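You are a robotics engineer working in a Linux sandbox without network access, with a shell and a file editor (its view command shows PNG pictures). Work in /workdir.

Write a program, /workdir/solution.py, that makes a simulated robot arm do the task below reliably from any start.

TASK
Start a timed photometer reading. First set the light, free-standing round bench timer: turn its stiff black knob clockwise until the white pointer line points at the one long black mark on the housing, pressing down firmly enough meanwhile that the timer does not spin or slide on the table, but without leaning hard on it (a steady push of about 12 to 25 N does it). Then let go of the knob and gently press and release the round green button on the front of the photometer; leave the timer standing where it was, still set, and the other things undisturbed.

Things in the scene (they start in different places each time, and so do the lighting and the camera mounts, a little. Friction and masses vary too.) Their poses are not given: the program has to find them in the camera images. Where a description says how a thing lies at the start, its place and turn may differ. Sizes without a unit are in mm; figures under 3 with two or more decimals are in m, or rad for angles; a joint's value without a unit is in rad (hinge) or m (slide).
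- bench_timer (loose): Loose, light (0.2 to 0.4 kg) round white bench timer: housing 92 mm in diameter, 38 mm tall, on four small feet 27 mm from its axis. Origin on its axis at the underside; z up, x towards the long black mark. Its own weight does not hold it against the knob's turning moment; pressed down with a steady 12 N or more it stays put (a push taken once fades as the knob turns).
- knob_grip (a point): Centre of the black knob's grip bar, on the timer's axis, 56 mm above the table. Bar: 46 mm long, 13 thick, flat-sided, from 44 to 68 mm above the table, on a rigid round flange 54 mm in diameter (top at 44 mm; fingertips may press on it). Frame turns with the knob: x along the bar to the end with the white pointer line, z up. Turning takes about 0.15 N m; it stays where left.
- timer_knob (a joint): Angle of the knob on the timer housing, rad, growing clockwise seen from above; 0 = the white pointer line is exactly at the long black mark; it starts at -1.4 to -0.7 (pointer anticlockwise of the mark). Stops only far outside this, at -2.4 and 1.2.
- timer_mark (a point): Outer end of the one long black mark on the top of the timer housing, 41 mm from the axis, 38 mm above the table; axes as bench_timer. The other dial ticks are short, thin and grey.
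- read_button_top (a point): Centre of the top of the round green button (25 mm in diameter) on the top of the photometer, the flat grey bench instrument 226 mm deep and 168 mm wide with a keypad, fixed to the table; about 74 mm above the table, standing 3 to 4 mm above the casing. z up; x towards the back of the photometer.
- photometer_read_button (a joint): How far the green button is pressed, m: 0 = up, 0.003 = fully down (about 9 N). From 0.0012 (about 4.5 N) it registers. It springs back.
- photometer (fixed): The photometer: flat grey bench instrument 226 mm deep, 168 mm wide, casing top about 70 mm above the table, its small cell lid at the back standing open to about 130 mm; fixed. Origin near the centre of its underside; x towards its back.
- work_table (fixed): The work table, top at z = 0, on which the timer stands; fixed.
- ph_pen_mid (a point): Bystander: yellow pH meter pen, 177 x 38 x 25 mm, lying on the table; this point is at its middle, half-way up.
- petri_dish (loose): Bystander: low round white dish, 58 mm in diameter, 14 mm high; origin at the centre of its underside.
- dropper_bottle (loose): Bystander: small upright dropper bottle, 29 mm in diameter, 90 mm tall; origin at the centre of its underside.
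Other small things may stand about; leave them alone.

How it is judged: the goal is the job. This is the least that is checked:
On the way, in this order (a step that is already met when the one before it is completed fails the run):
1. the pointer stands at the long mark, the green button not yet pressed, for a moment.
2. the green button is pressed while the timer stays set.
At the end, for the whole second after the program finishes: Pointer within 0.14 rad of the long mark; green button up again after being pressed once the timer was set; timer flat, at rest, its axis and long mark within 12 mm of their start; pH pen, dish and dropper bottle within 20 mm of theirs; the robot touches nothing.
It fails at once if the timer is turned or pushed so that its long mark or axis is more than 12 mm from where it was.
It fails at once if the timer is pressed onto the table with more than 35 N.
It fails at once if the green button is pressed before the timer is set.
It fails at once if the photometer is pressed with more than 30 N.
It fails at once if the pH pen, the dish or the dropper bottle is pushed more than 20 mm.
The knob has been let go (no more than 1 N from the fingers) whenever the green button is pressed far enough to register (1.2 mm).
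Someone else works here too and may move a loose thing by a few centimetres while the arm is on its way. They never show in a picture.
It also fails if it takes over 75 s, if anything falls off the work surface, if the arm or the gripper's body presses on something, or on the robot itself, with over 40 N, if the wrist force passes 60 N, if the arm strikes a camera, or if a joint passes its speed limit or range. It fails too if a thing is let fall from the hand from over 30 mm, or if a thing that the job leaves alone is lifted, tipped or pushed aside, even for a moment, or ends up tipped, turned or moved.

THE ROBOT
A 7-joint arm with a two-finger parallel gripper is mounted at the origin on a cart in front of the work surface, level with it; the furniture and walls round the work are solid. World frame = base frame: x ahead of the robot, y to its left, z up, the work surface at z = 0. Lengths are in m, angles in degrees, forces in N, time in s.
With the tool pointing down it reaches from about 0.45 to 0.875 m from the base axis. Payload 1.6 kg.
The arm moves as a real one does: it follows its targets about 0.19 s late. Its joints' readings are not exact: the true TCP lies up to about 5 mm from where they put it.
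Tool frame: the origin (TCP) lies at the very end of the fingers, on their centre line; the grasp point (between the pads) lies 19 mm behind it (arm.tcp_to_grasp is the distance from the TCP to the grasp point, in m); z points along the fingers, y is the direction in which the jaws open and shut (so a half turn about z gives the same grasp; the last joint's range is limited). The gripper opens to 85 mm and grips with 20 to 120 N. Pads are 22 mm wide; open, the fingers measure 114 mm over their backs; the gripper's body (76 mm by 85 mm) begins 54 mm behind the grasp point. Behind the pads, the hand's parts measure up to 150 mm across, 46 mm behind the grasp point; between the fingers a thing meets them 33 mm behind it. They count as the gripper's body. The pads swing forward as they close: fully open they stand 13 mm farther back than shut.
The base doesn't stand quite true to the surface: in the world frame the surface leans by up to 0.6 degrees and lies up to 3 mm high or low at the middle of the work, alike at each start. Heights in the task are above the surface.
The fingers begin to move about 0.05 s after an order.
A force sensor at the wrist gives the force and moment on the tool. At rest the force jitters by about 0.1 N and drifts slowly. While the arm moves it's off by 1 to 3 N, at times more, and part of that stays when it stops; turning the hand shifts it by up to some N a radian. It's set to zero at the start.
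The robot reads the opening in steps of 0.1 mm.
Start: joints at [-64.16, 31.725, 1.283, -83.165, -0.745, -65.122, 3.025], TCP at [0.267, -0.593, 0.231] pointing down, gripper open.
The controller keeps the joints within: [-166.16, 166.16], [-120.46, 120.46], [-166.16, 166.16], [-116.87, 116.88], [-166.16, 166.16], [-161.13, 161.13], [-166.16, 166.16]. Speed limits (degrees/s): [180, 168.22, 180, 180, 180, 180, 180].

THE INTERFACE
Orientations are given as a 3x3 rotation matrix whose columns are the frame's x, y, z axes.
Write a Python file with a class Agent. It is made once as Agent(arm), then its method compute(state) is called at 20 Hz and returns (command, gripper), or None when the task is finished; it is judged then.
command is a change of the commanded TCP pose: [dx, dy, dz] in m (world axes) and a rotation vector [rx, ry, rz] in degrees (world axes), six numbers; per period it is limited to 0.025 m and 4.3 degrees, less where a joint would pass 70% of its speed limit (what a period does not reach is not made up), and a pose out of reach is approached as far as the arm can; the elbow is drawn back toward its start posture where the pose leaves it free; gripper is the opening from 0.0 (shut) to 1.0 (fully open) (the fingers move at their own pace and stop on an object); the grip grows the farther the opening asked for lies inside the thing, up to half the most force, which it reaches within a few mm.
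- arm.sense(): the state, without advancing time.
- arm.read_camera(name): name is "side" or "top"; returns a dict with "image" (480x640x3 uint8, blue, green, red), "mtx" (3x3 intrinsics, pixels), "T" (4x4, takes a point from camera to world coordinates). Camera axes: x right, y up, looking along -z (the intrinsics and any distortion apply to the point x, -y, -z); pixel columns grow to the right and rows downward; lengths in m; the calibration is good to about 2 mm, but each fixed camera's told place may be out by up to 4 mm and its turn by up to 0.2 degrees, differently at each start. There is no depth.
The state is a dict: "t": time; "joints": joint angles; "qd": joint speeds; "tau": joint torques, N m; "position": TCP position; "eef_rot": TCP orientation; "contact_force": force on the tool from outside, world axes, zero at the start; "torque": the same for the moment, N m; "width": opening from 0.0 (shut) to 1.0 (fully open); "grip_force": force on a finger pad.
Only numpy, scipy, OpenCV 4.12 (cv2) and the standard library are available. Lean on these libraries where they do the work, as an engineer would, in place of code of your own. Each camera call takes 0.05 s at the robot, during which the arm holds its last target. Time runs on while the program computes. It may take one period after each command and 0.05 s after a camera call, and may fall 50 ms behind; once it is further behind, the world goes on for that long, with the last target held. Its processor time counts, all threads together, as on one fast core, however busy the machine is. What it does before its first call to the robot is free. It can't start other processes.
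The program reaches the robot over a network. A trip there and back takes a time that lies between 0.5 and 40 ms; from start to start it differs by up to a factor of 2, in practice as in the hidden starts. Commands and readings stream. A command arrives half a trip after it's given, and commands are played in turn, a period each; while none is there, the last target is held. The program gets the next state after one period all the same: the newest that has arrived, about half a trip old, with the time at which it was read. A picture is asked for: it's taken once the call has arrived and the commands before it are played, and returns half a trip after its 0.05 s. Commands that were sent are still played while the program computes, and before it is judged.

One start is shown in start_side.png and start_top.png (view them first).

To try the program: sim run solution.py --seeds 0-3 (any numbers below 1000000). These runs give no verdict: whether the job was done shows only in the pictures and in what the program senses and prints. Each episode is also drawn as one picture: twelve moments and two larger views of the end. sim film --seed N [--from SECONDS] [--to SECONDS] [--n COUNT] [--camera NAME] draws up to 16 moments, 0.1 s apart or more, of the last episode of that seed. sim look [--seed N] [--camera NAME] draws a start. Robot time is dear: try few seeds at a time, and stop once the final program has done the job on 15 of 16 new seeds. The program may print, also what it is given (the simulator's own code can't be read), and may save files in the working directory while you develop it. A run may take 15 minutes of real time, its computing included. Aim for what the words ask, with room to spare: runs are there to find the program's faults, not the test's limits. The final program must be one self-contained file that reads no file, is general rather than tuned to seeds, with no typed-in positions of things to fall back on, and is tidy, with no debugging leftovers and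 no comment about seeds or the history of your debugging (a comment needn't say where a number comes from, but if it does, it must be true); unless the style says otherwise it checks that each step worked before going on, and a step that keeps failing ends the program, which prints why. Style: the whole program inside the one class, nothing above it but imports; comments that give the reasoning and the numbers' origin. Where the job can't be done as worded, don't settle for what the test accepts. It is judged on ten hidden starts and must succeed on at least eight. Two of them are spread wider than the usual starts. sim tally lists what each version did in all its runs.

```bash
cd /workdir; ls -la; sim --help; nproc; python3 -V
```

View /workdir/start_side.png

View /workdir/start_top.png

```text
total 904
drwxr-xr-x  3 agent agent   4096 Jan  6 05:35 .
drwxr-xr-x 23 root  root    4096 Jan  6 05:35 ..
drwxr-xr-x  2 agent agent   4096 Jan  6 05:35 pics
-rw-r--r--  1 agent agent 495530 Jan  1  1970 start_side.png
-rw-r--r--  1 agent agent 414905 Jan  1  1970 start_top.png
usage: sim [-h] {run,look,film,tally} ...

positional arguments:
  {run,look,film,tally}

options:
  -h, --help            show this help message and exit
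4
Python 3.13.15
```

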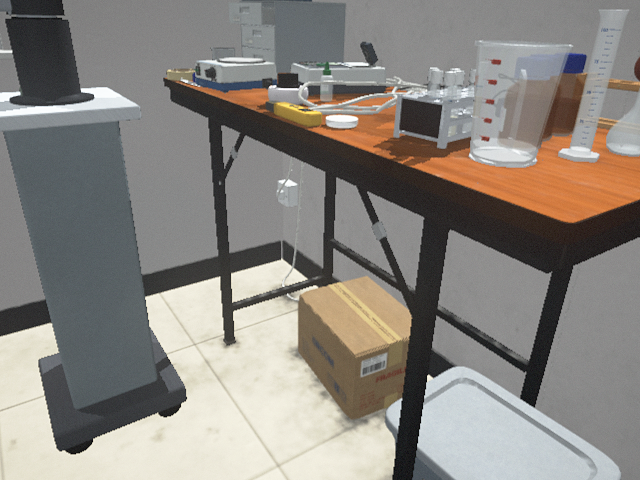

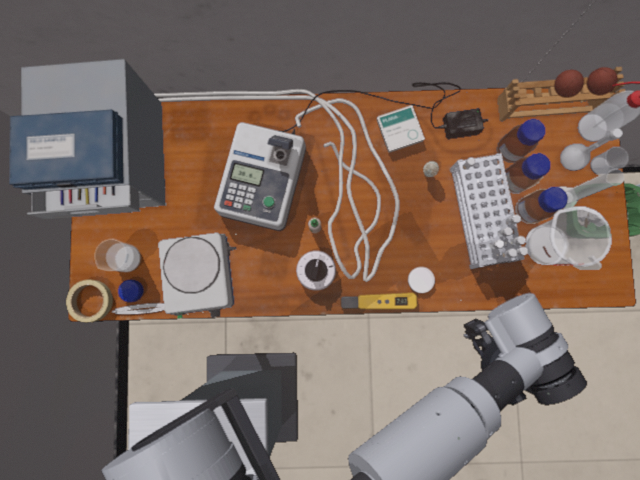

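```bash
cd /workdir; for c in run look film tally; do sim $c --help; done; ls pics
cat > grab.py <<'E'
import numpy as np, cv2, pickle, time, os
class Agent:
    def __init__(s, arm): s.arm=arm
    def compute(s, st):
        d={n:[s.arm.read_camera(n) for _ in range(3)] for n in ('top','side')}
        d['st']=st
        os.makedirs('data',exist_ok=True)
        f='data/g_%d.pkl'%(abs(d['top'][0]['T'][0,3])*1e8%1e6)
        pickle.dump(d,open(f,'wb'))
        np.set_printoptions(precision=4,suppress=True)
        print(f, st); 
        for n in ('top','side'): print({k:v for k,v in d[n][0].items() if k!='image'})
        return None
E
sim run grab.py --seeds 0-1
```

```text
usage: sim run [-h] [--seeds SEEDS] [--film] program

positional arguments:
  program

options:
  -h, --help     show this help message and exit
  --seeds SEEDS
  --film
usage: sim look [-h] [--seed SEED] [--camera CAMERA]

options:
  -h, --help       show this help message and exit
  --seed SEED
  --camera CAMERA
usage: sim film [-h] [--seed SEED] [--from START] [--to STOP] [--n N]
                [--camera CAMERA]

options:
  -h, --help       show this help message and exit
  --seed SEED
  --from START
  --to STOP
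  --n N
  --camera CAMERA
usage: sim tally [-h] [program]

positional arguments:
  program

options:
  -h, --help  show this help message and exit
seed 0: ran (1.77 s)
  peaks (forces smoothed over 0.04 s; joint_speed as a share of its limit): {'wrist_N': 0.02, 'joint_speed': 0.0}
  printed:
    data/g_607164.pkl {'t': 0.0, 'joints': array([-64.16  ,  31.725 ,   1.289 , -83.2236,  -0.7404, -65.1229,
             3.0269]), 'qd': array([-0.0482, -0.0106, -0.0396, -0.0058,  0.0264,  0.1078,  0.0021]), 'tau': array([ -0.3121, -45.4952,  -1.6844,  12.661 ,  -0.5426,  -0.0141,
             0.038 ]), 'position': array([ 0.2666, -0.5923,  0.2309]), 'eef_rot': array([[ 0.4104, -0.9119, -0.0004],
           [-0.9119, -0.4104,  0.001 ],
           [-0.0011, -0.0001, -1.    ]]), 'contact_force': array([0., 0., 0.]), 'torque': array([-0.004 , -0.0026, -0.006 ]), 'grip_force': 0.0, 'width': 0.9998126463700234}
    {'mtx': array([[473.468 ,   0.    , 321.9384],
           [  0.    , 473.468 , 244.2469],
           [  0.    ,   0.    ,   1.    ]]), 'T': array([[ 0.0041,  0.9916, -0.1296,  0.3761],
           [-1.    ,  0.0032, -0.0069, -0.2807],
           [-0.0064,  0.1296,  0.9915,  1.1408],
           [ 0.    ,  0.    ,  0.    ,  1.    ]])}
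    {'mtx': array([[484.2122,   0.    , 320.7573],
           [  0.    , 484.2122, 238.098 ],
           [  0.    ,   0.    ,   1.    ]]), 'T': array([[ 0.8131,  0.2583, -0.5217, -0.1273],
           [-0.5816,  0.3245, -0.7459, -1.2773],
           [-0.0234,  0.9099,  0.4141,  0.1805],
           [ 0.    ,  0.    ,  0.    ,  1.    ]])}
seed 1: ran (1.84 s)
  peaks (forces smoothed over 0.04 s; joint_speed as a share of its limit): {'wrist_N': 0.02, 'joint_speed': 0.0}
  printed:
    data/g_832665.pkl {'t': 0.0, 'joints': array([-64.1589,  31.726 ,   1.2874, -83.2247,  -0.7401, -65.12  ,
             3.0248]), 'qd': array([-0.0422,  0.0048,  0.0399,  0.0302,  0.0317,  0.0762,  0.014 ]), 'tau': array([ -0.3066, -45.454 ,  -1.6646,  12.71  ,  -0.5059,   0.0017,
             0.0373]), 'position': array([ 0.2666, -0.5923,  0.2309]), 'eef_rot': array([[ 0.4105, -0.9119, -0.0004],
           [-0.9119, -0.4105,  0.001 ],
           [-0.0011, -0.    , -1.    ]]), 'contact_force': array([0., 0., 0.]), 'torque': array([ 0.0059, -0.0134,  0.004 ]), 'grip_force': 0.0, 'width': 0.9998126463700234}
    {'mtx': array([[473.468 ,   0.    , 321.9384],
           [  0.    , 473.468 , 244.2469],
           [  0.    ,   0.    ,   1.    ]]), 'T': array([[-0.0193,  0.9939, -0.1082,  0.3783],
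           [-0.9998, -0.0196, -0.0017, -0.2921],
           [-0.0039,  0.1082,  0.9941,  1.1379],
           [ 0.    ,  0.    ,  0.    ,  1.    ]])}
    {'mtx': array([[484.2122,   0.    , 320.7573],
           [  0.    , 484.2122, 238.098 ],
           [  0.    ,   0.    ,   1.    ]]), 'T': array([[ 0.8196,  0.2636, -0.5088, -0.1099],
           [-0.5729,  0.3581, -0.7373, -1.2723],
           [-0.0122,  0.8957,  0.4444,  0.2035],
           [ 0.    ,  0.    ,  0.    ,  1.    ]])}
2 run
```

```bash
cd /workdir; sim run grab.py --seeds 2-15 | grep -E "^seed|data/" | cut -c1-30; ls pics; sim look --seed 3 --camera top
cat > v.py <<'E'
import pickle,glob,cv2,numpy as np,os
fs=sorted(glob.glob('data/g_*'),key=os.path.getmtime)
D=[pickle.load(open(f,'rb')) for f in fs]
def mont(L,n): return np.vstack([np.hstack(L[i:i+n]) for i in range(0,len(L),n)])
cv2.imwrite('m_top.png',mont([cv2.resize(d['top'][0]['image'][90:340,150:470],None,fx=1.5,fy=1.5,interpolation=cv2.INTER_CUBIC) for d in D],4))
cv2.imwrite('m_side.png',mont([cv2.resize(d['side'][0]['image'][10:170,200:440],None,fx=2,fy=2,interpolation=cv2.INTER_CUBIC) for d in D],4))
print(np.std(D[0]['top'][0]['image'].astype(float)-D[0]['top'][1]['image']))
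E
python3 v.py
```

View /workdir/m_top.png

View /workdir/m_side.png

```text
seed 2: ran (1.84 s)
    data/g_279808.pkl {'t': 0.
seed 3: ran (1.84 s)
    data/g_828936.pkl {'t': 0.
seed 4: ran (1.75 s)
    data/g_11107.pkl {'t': 0.0
seed 5: ran (1.78 s)
    data/g_384968.pkl {'t': 0.
seed 6: ran (1.84 s)
    data/g_251519.pkl {'t': 0.
seed 7: ran (1.77 s)
    data/g_15609.pkl {'t': 0.0
seed 8: ran (1.76 s)
    data/g_278343.pkl {'t': 0.
seed 9: ran (1.76 s)
    data/g_19207.pkl {'t': 0.0
seed 10: ran (1.83 s)
    data/g_630441.pkl {'t': 0.
seed 11: ran (1.76 s)
    data/g_591122.pkl {'t': 0.
seed 12: ran (1.83 s)
    data/g_948895.pkl {'t': 0.
seed 13: ran (1.83 s)
    data/g_767657.pkl {'t': 0.
seed 14: ran (1.84 s)
    data/g_394226.pkl {'t': 0.
seed 15: ran (1.84 s)
    data/g_631612.pkl {'t': 0.
picture: /workdir/pics/look_1.png
1.4647756480596696
```

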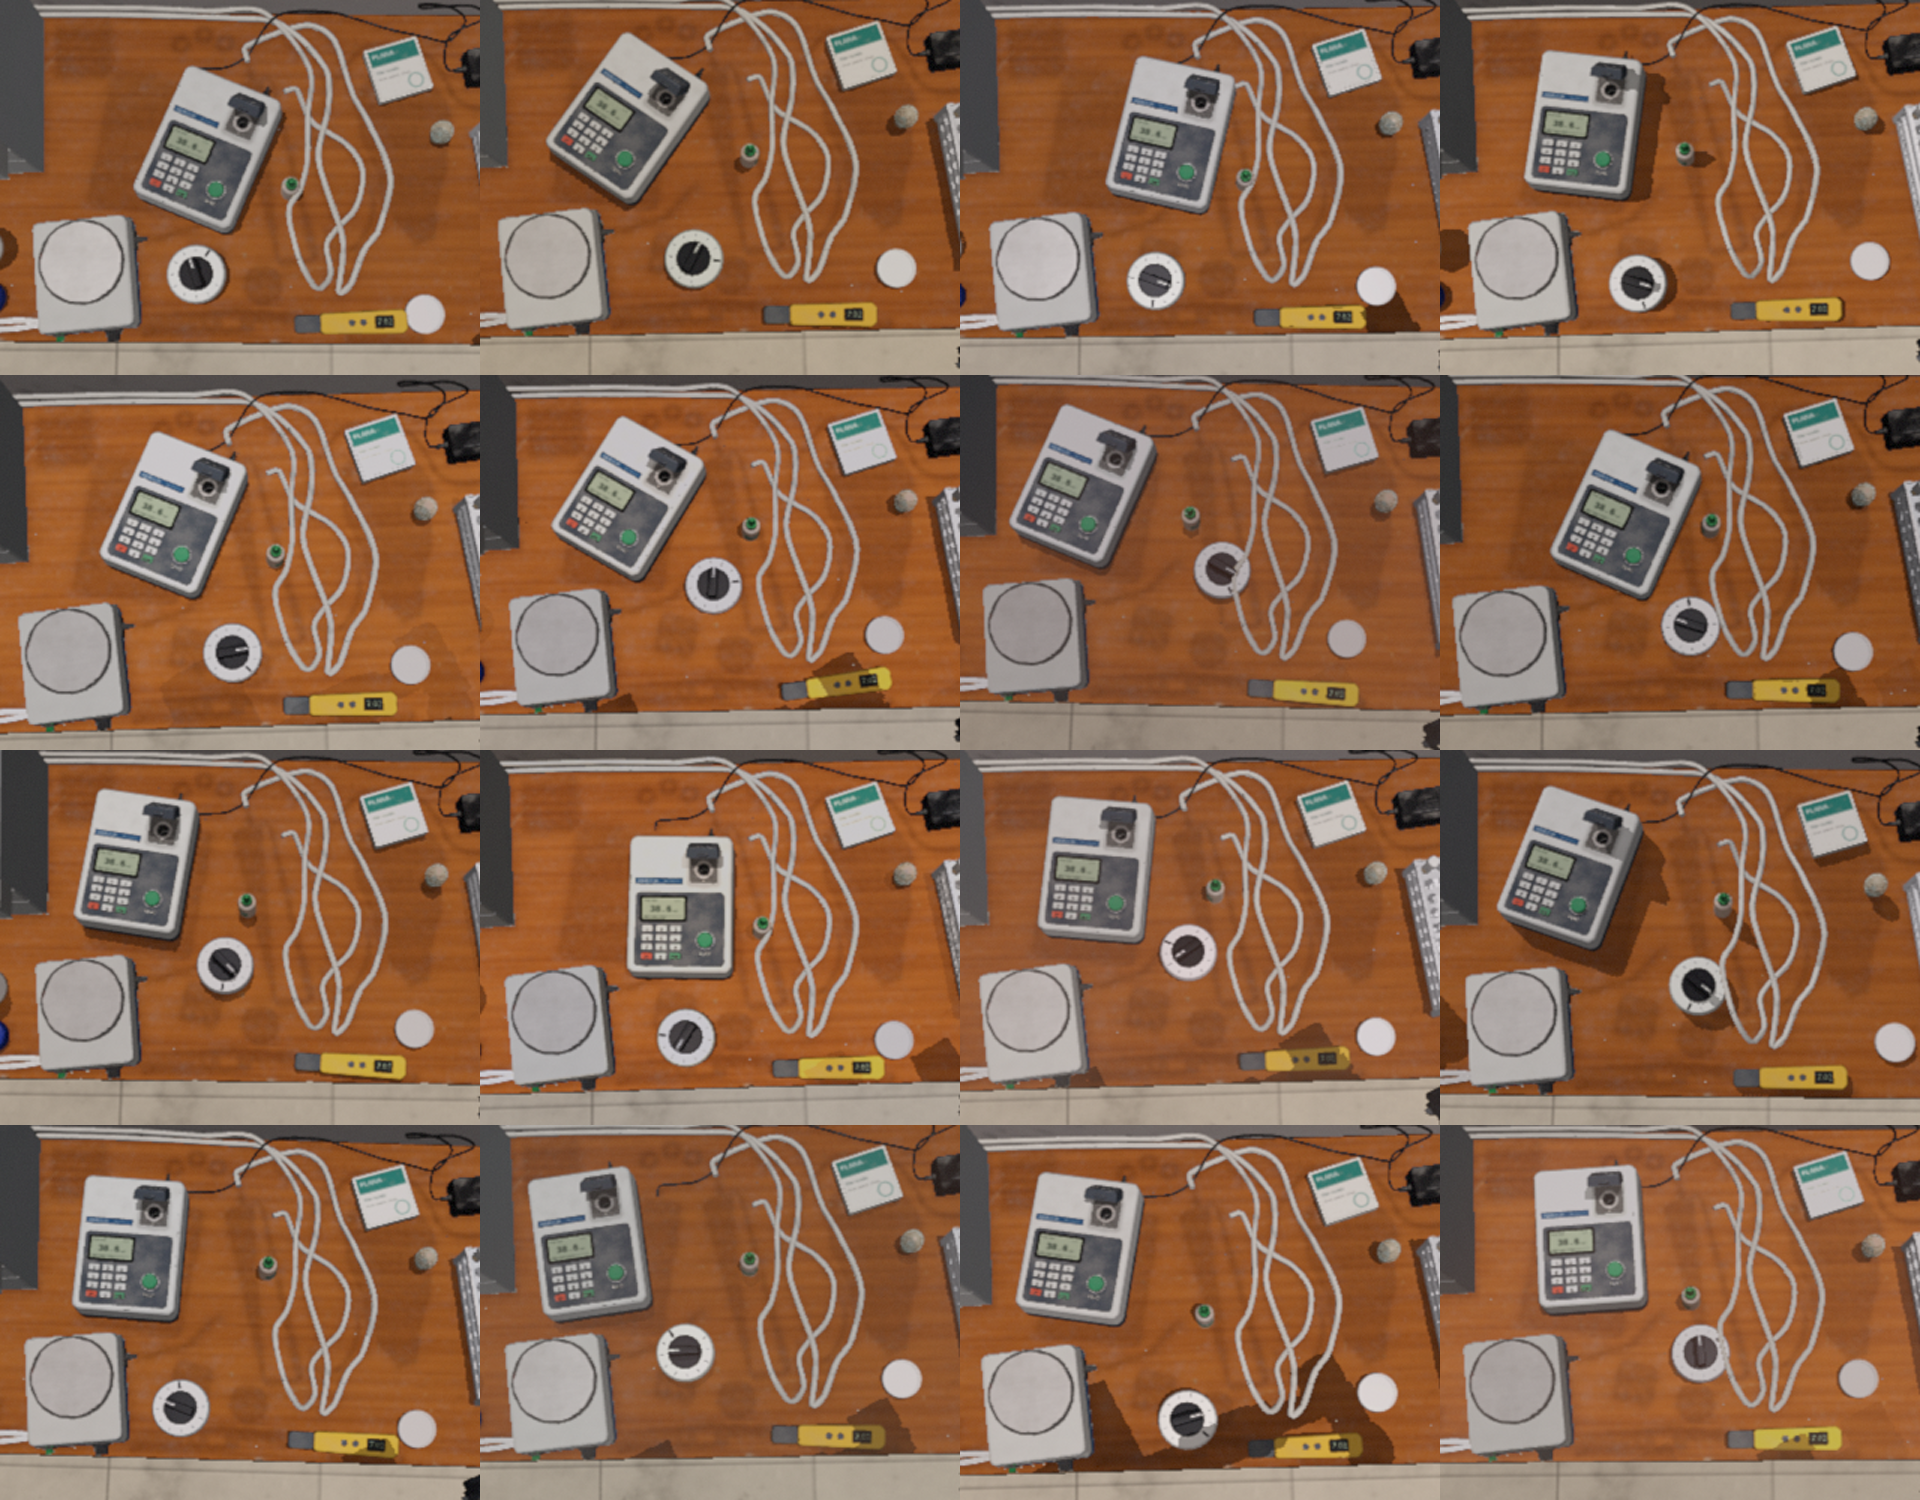

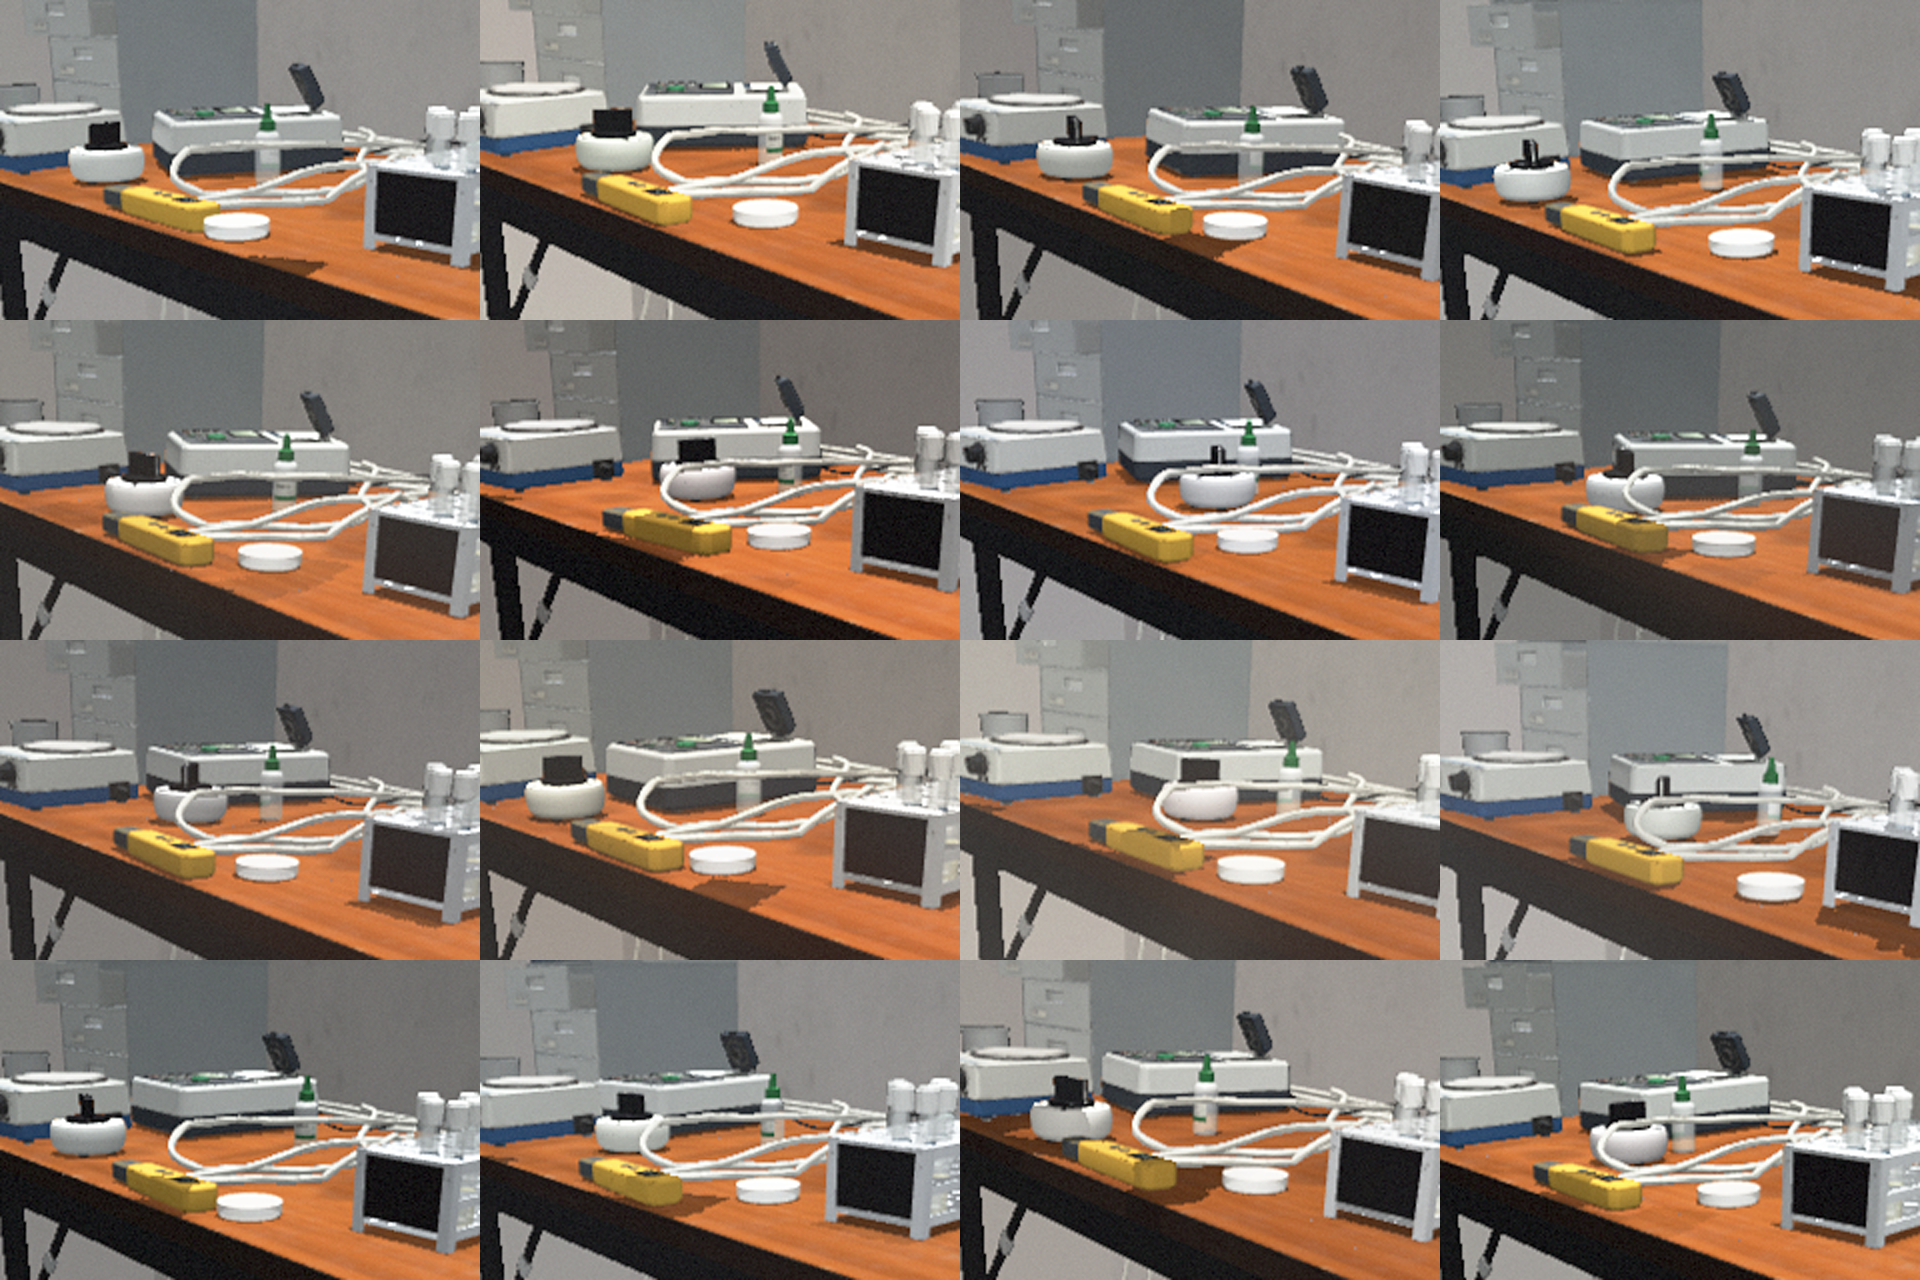

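```bash
cd /workdir; cat > v2.py <<'E'
import pickle,glob,cv2,numpy as np,os
fs=sorted(glob.glob('data/g_*'),key=os.path.getmtime)
D=[pickle.load(open(f,'rb')) for f in fs]
def mont(L,n): return np.vstack([np.hstack(L[i:i+n]) for i in range(0,len(L),n)])
def proj(c,P):
    q=(P-c['T'][:3,3])@c['T'][:3,:3]*[1,-1,-1]; q=q@c['mtx'].T; return (q[...,:2]/q[...,2:]).astype(np.float32)
def plan(c,im,cx,cy,z,h,st):
    o=np.arange(h,-h-1e-9,-st); X,Y=np.meshgrid(cx+o,cy+o,indexing='ij'); P=np.dstack([X,Y,X*0+z])
    return cv2.remap(im,proj(c,P),None,cv2.INTER_CUBIC),P
L=[]
for d in D:
    c=d['top'][0]; im=np.mean([k['image'] for k in d['top']],0).astype(np.float32)
    r,P=plan(c,im,.65,-.2,.041,.4,.002)
    o=np.arange(-23,24)*.002; R=np.hypot(*np.meshgrid(o,o))
    a=(R<.024)*1.;b=((R>.031)&(R<.043))*1.
    s=cv2.filter2D(r.min(2),-1,b/b.sum())-cv2.filter2D(r.max(2),-1,a/a.sum())
    i=np.unravel_index(s.argmax(),s.shape); p=P[i]; m=s.max(); s[max(i[0]-20,0):i[0]+20,i[1]-20:i[1]+20]=0; print(p,m,s.max(),P[np.unravel_index(s.argmax(),s.shape)])
    L.append(np.clip(plan(c,im,p[0],p[1],.041,.06,.0003)[0],0,255).astype(np.uint8))
cv2.imwrite('m.png',mont(L,4))
E
python3 v2.py
```

View /workdir/m.png

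```text
[ 0.454 -0.176  0.041] 148.69351 76.94394 [ 0.71  -0.254  0.041]
[ 0.458 -0.22   0.041] 137.21475 83.58005 [ 0.726 -0.184  0.041]
[ 0.432 -0.186  0.041] 126.30061 89.59221 [ 0.734 -0.262  0.041]
[ 0.426 -0.188  0.041] 141.91406 65.54176 [ 0.76  -0.152  0.041]
[ 0.456 -0.25   0.041] 138.7541 89.31006 [ 0.734 -0.224  0.041]
[ 0.544 -0.248  0.041] 131.56577 88.03353 [ 0.742 -0.174  0.041]
[ 0.564 -0.302  0.041] 97.37563 70.862854 [ 0.756 -0.128  0.041]
[ 0.476 -0.286  0.041] 123.953384 92.0145 [ 0.71  -0.248  0.041]
[ 0.534 -0.222  0.041] 134.46205 90.49974 [ 0.772 -0.118  0.041]
[ 0.424 -0.206  0.041] 126.43422 89.755325 [ 0.71  -0.24   0.041]
[ 0.558 -0.254  0.041] 131.49832 69.07493 [ 0.772 -0.146  0.041]
[ 0.512 -0.284  0.041] 141.89583 62.94207 [ 0.762 -0.132  0.041]
[ 0.424 -0.172  0.041] 136.77425 86.49267 [ 0.76  -0.114  0.041]
[ 0.512 -0.202  0.041] 128.75926 73.80811 [ 0.772 -0.07   0.041]
[ 0.418 -0.234  0.041] 131.24792 65.50044 [ 0.77  -0.108  0.041]
[ 0.51  -0.288  0.041] 98.05011 68.970894 [ 0.778 -0.138  0.041]
```

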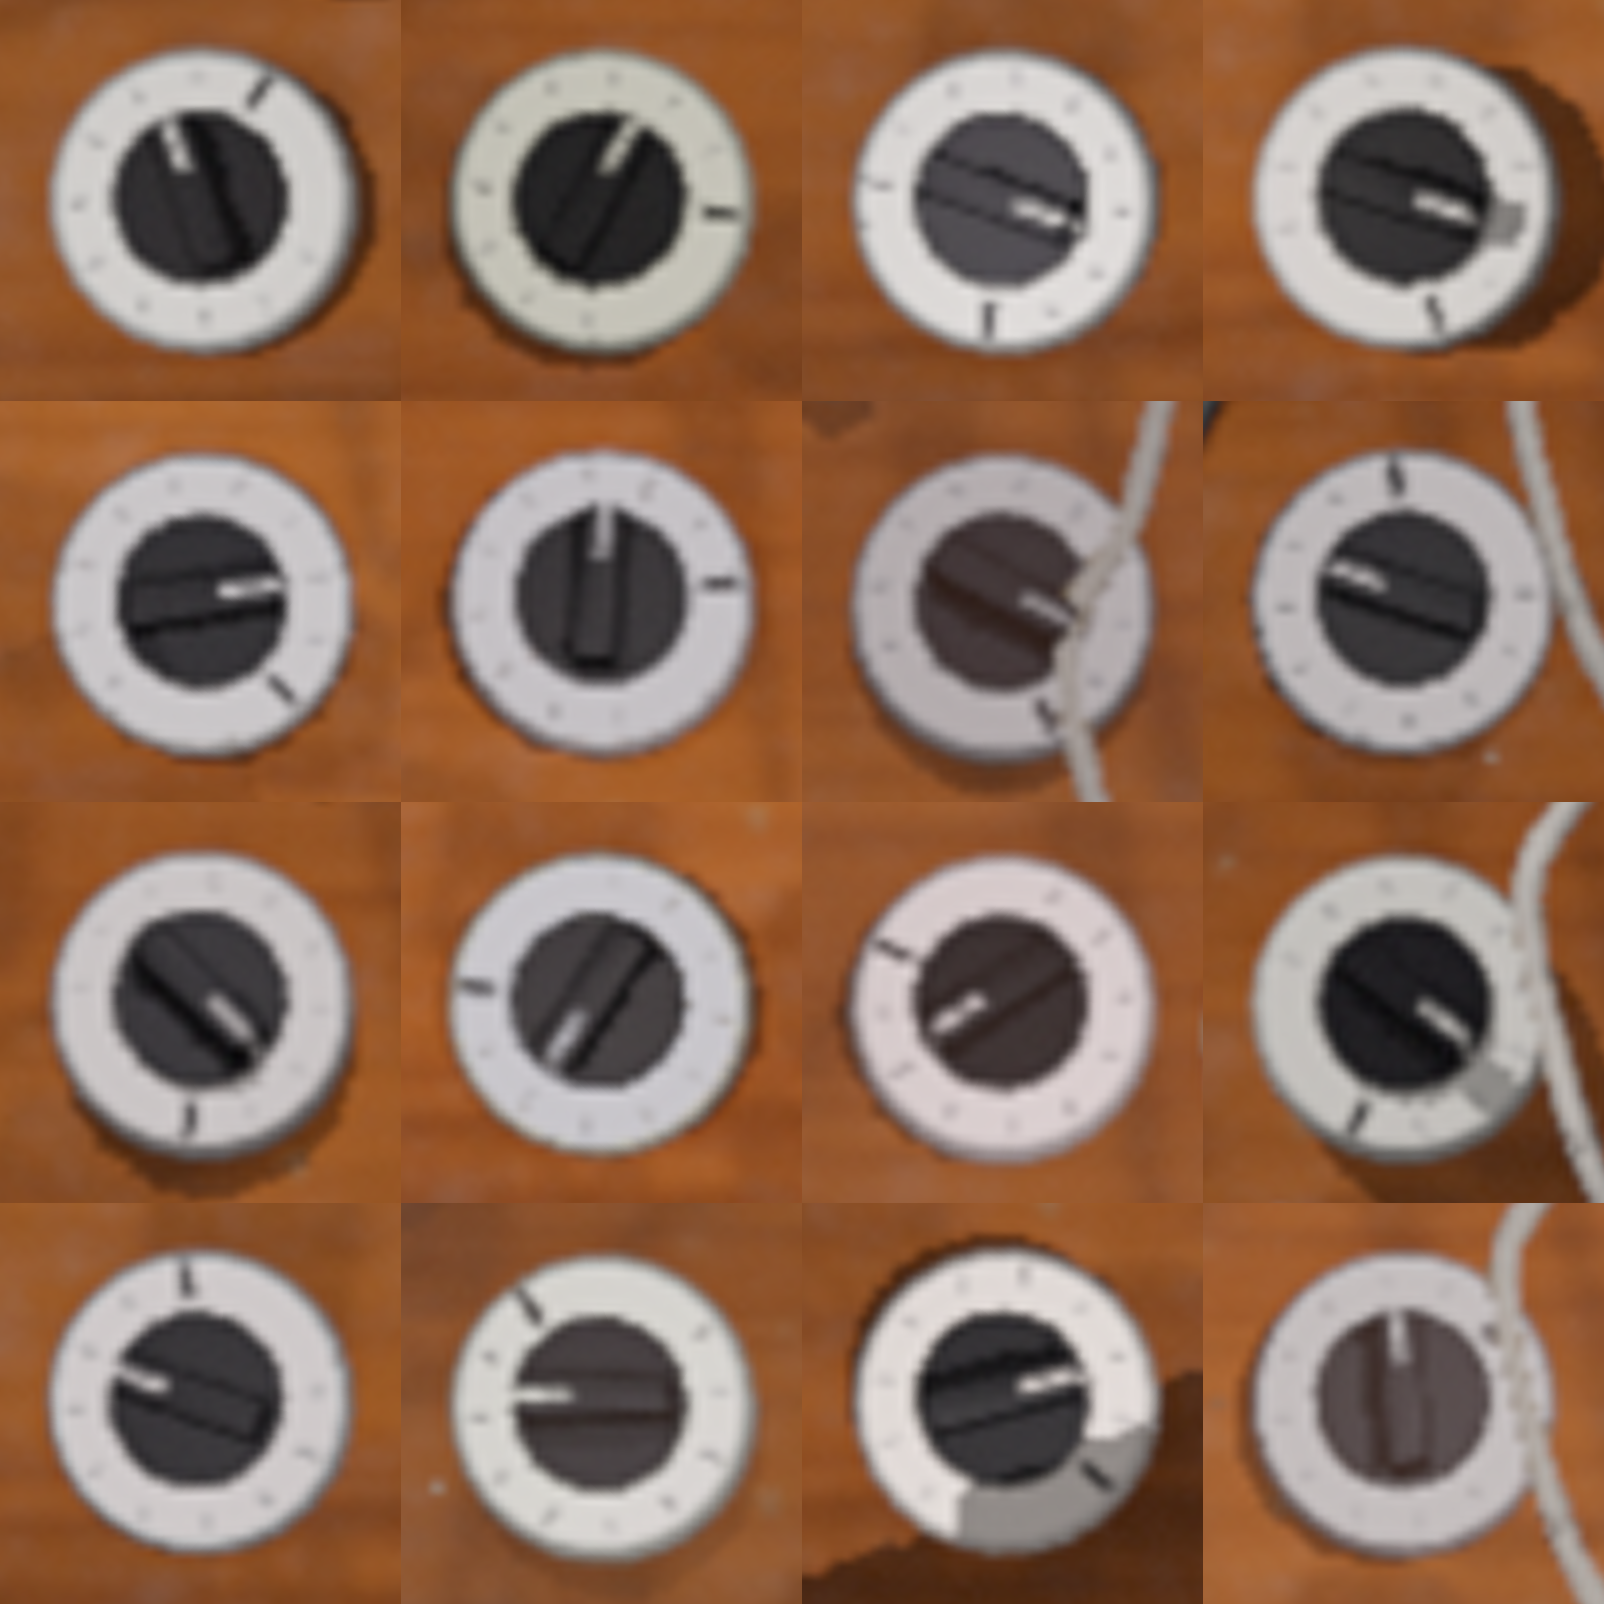

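```bash
cd /workdir; cat > vis.txt <<'E'
    # ------------------------------------------------------------------ vision

    def photograph(self):
        """The top camera's view, three frames averaged against pixel noise."""
        shots = [self.arm.read_camera("top") for _ in range(3)]
        image = np.mean([shot["image"] for shot in shots], axis=0, dtype=np.float32)
        return dict(shots[0], image=image)

    @staticmethod
    def sample(view, x, y, z):
        """Colours seen at world points (x, y: 2-D arrays). Every height is known,
        so sampling each feature at its own height takes out the parallax."""
        points = np.dstack([x, y, np.full_like(x, z)])
        local = (points - view["T"][:3, 3]) @ view["T"][:3, :3] * [1, -1, -1]
        pixels = local @ np.transpose(view["mtx"])
        pixels = (pixels[..., :2] / pixels[..., 2:]).astype(np.float32)
        return cv2.remap(view["image"], pixels, None, cv2.INTER_CUBIC)

    def polar(self, view, centre, z, radii):
        """Colours round a centre: a row per radius, a column per degree from world x."""
        turn = np.radians(np.arange(360))
        return self.sample(view, centre[0] + np.outer(radii, np.cos(turn)),
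                           centre[1] + np.outer(radii, np.sin(turn)), z)

    def plan_view(self, view, z):
        """x, y and colour on a grid over all that the arm can reach ahead of it."""
        x, y = np.mgrid[0.25:0.92:self.GRID, -0.75:0.45:self.GRID]
        return x, y, self.sample(view, x, y, z)

    def ring_mean(self, plane, inner, outer):
        """Mean of a plan-view channel over a ring round every grid point."""
        half = int(outer / self.GRID) + 1
        radius = np.hypot(*np.mgrid[-half:half + 1, -half:half + 1]) * self.GRID
        ring = ((radius >= inner) & (radius <= outer)).astype(np.float32)
        return cv2.filter2D(plane, -1, ring / ring.sum())

    def find_button(self, view):
        """xy of the green button, or None."""
        x, y, colour = self.plan_view(view, self.BUTTON_Z)
        # Green's lead over red and blue, as a share, does not depend on the light.
        lead = (colour[..., 1] - np.maximum(colour[..., 0], colour[..., 2])) / (colour[..., 1] + 10)
        green = (lead > 0.12).astype(np.float32)
        # Green all over a 25 mm disc and nowhere round it: the bottle's cap and the
        # green key are too small for that, green labels too long.
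        score = self.ring_mean(green, 0, 0.011) - 2 * self.ring_mean(green, 0.017, 0.024)
        best = np.unravel_index(score.argmax(), score.shape)
        if score[best] < 0.65:
            return None
        disc = (green > 0) & (np.hypot(x - x[best], y - y[best]) < 0.016)
        return np.array([x[disc].mean(), y[disc].mean()])

    def find_timer(self, view):
        """xy of the timer's axis, or None: a black disc inside a white ring."""
        x, y, colour = self.plan_view(view, self.FLANGE_Z)
        blue, green, red = cv2.split(colour)
        score = (self.ring_mean(np.minimum(np.minimum(blue, green), red), 0.031, 0.043)
                 - self.ring_mean(np.maximum(np.maximum(blue, green), red), 0, 0.024))
        # The photometer's dark cell in its pale casing scores too, but is not round.
        for _ in range(3):
            best = np.unravel_index(score.argmax(), score.shape)
            centre = self.fit_flange(view, np.array([x[best], y[best]]))
            if centre is not None:
                return centre
            score[np.hypot(x - x[best], y - y[best]) < 0.03] = -np.inf
        return None

    def fit_flange(self, view, guess):
        """Centre of the flange's rim to a fraction of a pixel, or None if there is none."""
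        radii = np.arange(0.020, 0.034, 0.0002)
        grey = self.polar(view, guess, self.FLANGE_Z - 0.001, radii).mean(axis=2)
        edge = radii[ndimage.gaussian_filter1d(grey, 4, axis=0, order=1).argmax(axis=0)]
        turn = np.radians(np.arange(360))
        rim = guess + edge[:, None] * np.c_[np.cos(turn), np.sin(turn)]
        # A robust loss, as the pointer, shadows or a cable may break the rim.
        fit = optimize.least_squares(lambda c: np.linalg.norm(rim - c[:2], axis=1) - c[2],
                                     [*guess, self.FLANGE_RADIUS], loss="cauchy", f_scale=0.0005)
        on_circle = np.mean(np.abs(fit.fun) < 0.001)
        if on_circle < 0.6 or abs(fit.x[2] - self.FLANGE_RADIUS) > 0.002:
            return None
        return fit.x[:2]

    @staticmethod
    def peak_angle(profile, index):
        """Angle of the middle of the upper half of the peak at a profile's index."""
        near = np.arange(index - 15, index + 16)
        weight = np.maximum(profile[near % 360] - profile[index] / 2, 1e-9)
        return np.radians(np.average(near, weights=weight))

    def find_pointer(self, view, centre):
        """World direction of the white line on the bar, or None."""
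        grey = self.polar(view, centre, self.BAR_TOP_Z, np.arange(0.009, 0.0205, 0.001)).mean(axis=2)
        # The line is bright at every radius, a cable across the flange only at some;
        # a geometric mean tells them apart.
        profile = np.exp(np.log(np.maximum(grey - np.median(grey), 1)).mean(axis=0))
        return self.peak_angle(profile, profile.argmax()) if profile.max() > 25 else None

    def find_mark(self, view, centre, expected, spread):
        """World direction of the long mark, sought within expected +- spread, or None."""
        radii = np.arange(0.031, 0.0405, 0.001)
        colour = self.polar(view, centre, self.DIAL_Z, radii)
        grey = colour.mean(axis=2)
        # A closing 15 degrees wide fills in thin lines but keeps shadows, so the ratio
        # is the darkness of the lines alone: about 0.5 for the mark, under 0.1 for ticks.
        dark = 1 - grey / np.maximum(ndimage.grey_closing(grey, size=(1, 15), mode="wrap"), 1)
        profile = dark.mean(axis=0)
        allowed = np.abs(self.wrap(np.radians(np.arange(360)) - expected)) <= spread
        best = np.argmax(profile * allowed)
        if profile[best] > 0.25:
            return self.peak_angle(profile, best)
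        # A cable can hide the mark. The ticks, every 30 degrees, still fix it up to a
        # multiple of 30; of the allowed places it is the one least like bare housing.
        ticks = np.minimum(dark[3:8].mean(axis=0), 0.08).reshape(12, 30).mean(axis=0)
        ticks = ndimage.gaussian_filter1d(ticks, 1.5, mode="wrap")
        places = [d for d in range(ticks.argmax(), 360, 30) if allowed[d]]
        if not places or ticks.max() < 1.5 * np.median(ticks):
            return None
        unlike = np.abs(colour - np.median(colour, axis=(0, 1))).mean(axis=(0, 2))
        unlike = ndimage.uniform_filter1d(unlike, 15, mode="wrap")
        return np.radians(max(places, key=lambda d: unlike[d]))

    @staticmethod
    def wrap(angle, period=2 * np.pi):
        return (angle + period / 2) % period - period / 2
E
cat > tv.py <<'E'
import pickle,glob,cv2,numpy as np,os,time
from scipy import ndimage,optimize
src="class A:\n    GRID=.002;BUTTON_Z=.074;FLANGE_Z=.044;FLANGE_RADIUS=.027;BAR_TOP_Z=.068;DIAL_Z=.038\n"+open('vis.txt').read()
src=src.replace("        if score[best] < 0.65","        s2=score.copy();s2[np.hypot(x-x[best],y-y[best])<.02]=0;print('btn %.2f %.2f lead %.2f'%(score[best],s2.max(),lead[best]),end=' ')\n        if score[best] < 0.65").replace("        if on_circle <","        print('circ %.2f %.4f'%(on_circle,fit.x[2]),end=' ')\n        if on_circle <").replace("        if profile[best] > 0.25","        print('mk %.2f'%profile[best],end=' ')\n        if profile[best] > self.th").replace("        if not places","        print('tk %.1f'%(ticks.max()/np.median(ticks)),end=' ')\n        if not places").replace("        return self.peak_angle(profile, profile.a","        print('pt %.0f'%profile.max(),end=' ')\n        return self.peak_angle(profile, profile.a")
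exec(src);a=A()
for f in sorted(glob.glob('data/g_*'),key=os.path.getmtime):
    d=pickle.load(open(f,'rb')); v=dict(d['top'][0],image=np.mean([k['image'] for k in d['top']],0,dtype=np.float32))
    t=time.time();b=a.find_button(v);c=a.find_timer(v);p=a.find_pointer(v,c);a.th=.25;m=a.find_mark(v,c,p-1.05,.43);a.th=9;m2=a.find_mark(v,c,p-1.05,.43)
    print(b.round(3),c.round(3),'%.3f %.3f t%.2f'%(a.wrap(m-p),a.wrap(m2-m),time.time()-t))
E
python3 tv.py
```

```text
btn 1.00 0.63 lead 0.26 circ 1.00 0.0261 pt 117 mk 0.47 mk 0.47 tk 13.6 [ 0.581 -0.207] [ 0.455 -0.176] -0.842 -0.002 t0.06
btn 1.00 0.57 lead 0.28 circ 0.96 0.0261 pt 112 mk 0.50 mk 0.50 tk 17.3 [ 0.61  -0.119] [ 0.458 -0.219] -1.168 0.001 t0.05
btn 1.00 0.64 lead 0.25 circ 0.98 0.0262 pt 99 mk 0.44 mk 0.44 tk 12.1 [ 0.598 -0.238] [ 0.432 -0.186] -1.334 0.016 t0.05
btn 1.00 0.61 lead 0.27 circ 0.94 0.0263 pt 120 mk 0.41 mk 0.41 tk 8.9 [ 0.621 -0.141] [ 0.427 -0.189] -1.002 0.035 t0.05
btn 1.00 0.61 lead 0.26 circ 0.99 0.0259 pt 105 mk 0.43 mk 0.43 tk 15.5 [ 0.605 -0.179] [ 0.456 -0.251] -0.976 -0.007 t0.05
btn 1.00 0.62 lead 0.27 circ 0.95 0.0261 pt 85 mk 0.46 mk 0.46 tk 12.4 [ 0.618 -0.117] [ 0.545 -0.248] -1.320 -0.014 t0.05
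btn 1.00 0.48 lead 0.24 circ 0.79 0.0265 pt 72 mk 0.36 mk 0.36 tk 7.2 [ 0.625 -0.09 ] [ 0.563 -0.302] -0.733 -0.015 t0.05
btn 1.00 0.66 lead 0.27 circ 1.00 0.0262 pt 99 mk 0.45 mk 0.45 tk 13.2 [ 0.581 -0.201] [ 0.477 -0.286] -1.178 0.010 t0.05
btn 1.00 0.62 lead 0.27 circ 0.98 0.0264 pt 94 mk 0.44 mk 0.44 tk 10.9 [ 0.634 -0.108] [ 0.535 -0.222] -0.921 0.005 t0.05
btn 1.00 0.64 lead 0.28 circ 1.00 0.0262 pt 92 mk 0.40 mk 0.40 tk 14.1 [ 0.571 -0.239] [ 0.424 -0.205] -1.129 0.002 t0.05
btn 1.00 0.59 lead 0.24 circ 1.00 0.0261 pt 108 mk 0.43 mk 0.43 tk 13.2 [ 0.632 -0.143] [ 0.558 -0.254] -1.048 0.012 t0.05
btn 1.00 0.64 lead 0.26 circ 0.98 0.0261 pt 115 mk 0.46 mk 0.46 tk 6.2 [ 0.629 -0.099] [ 0.511 -0.285] -1.338 0.036 t0.05
btn 1.00 0.63 lead 0.25 circ 0.99 0.0261 pt 106 mk 0.42 mk 0.42 tk 12.7 [ 0.621 -0.119] [ 0.425 -0.171] -1.137 -0.010 t0.05
btn 1.00 0.62 lead 0.24 circ 0.99 0.0262 pt 120 mk 0.47 mk 0.47 tk 13.3 [ 0.633 -0.099] [ 0.512 -0.202] -0.973 0.002 t0.05
btn 1.00 0.65 lead 0.25 circ 1.00 0.0262 pt 129 mk 0.52 mk 0.52 tk 10.5 [ 0.629 -0.099] [ 0.419 -0.234] -0.945 0.011 t0.05
btn 1.00 0.48 lead 0.25 circ 0.99 0.0264 pt 79 mk 0.14 tk 6.5 mk 0.14 tk 6.5 [ 0.636 -0.158] [ 0.511 -0.288] -0.978 0.000 t0.05
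```

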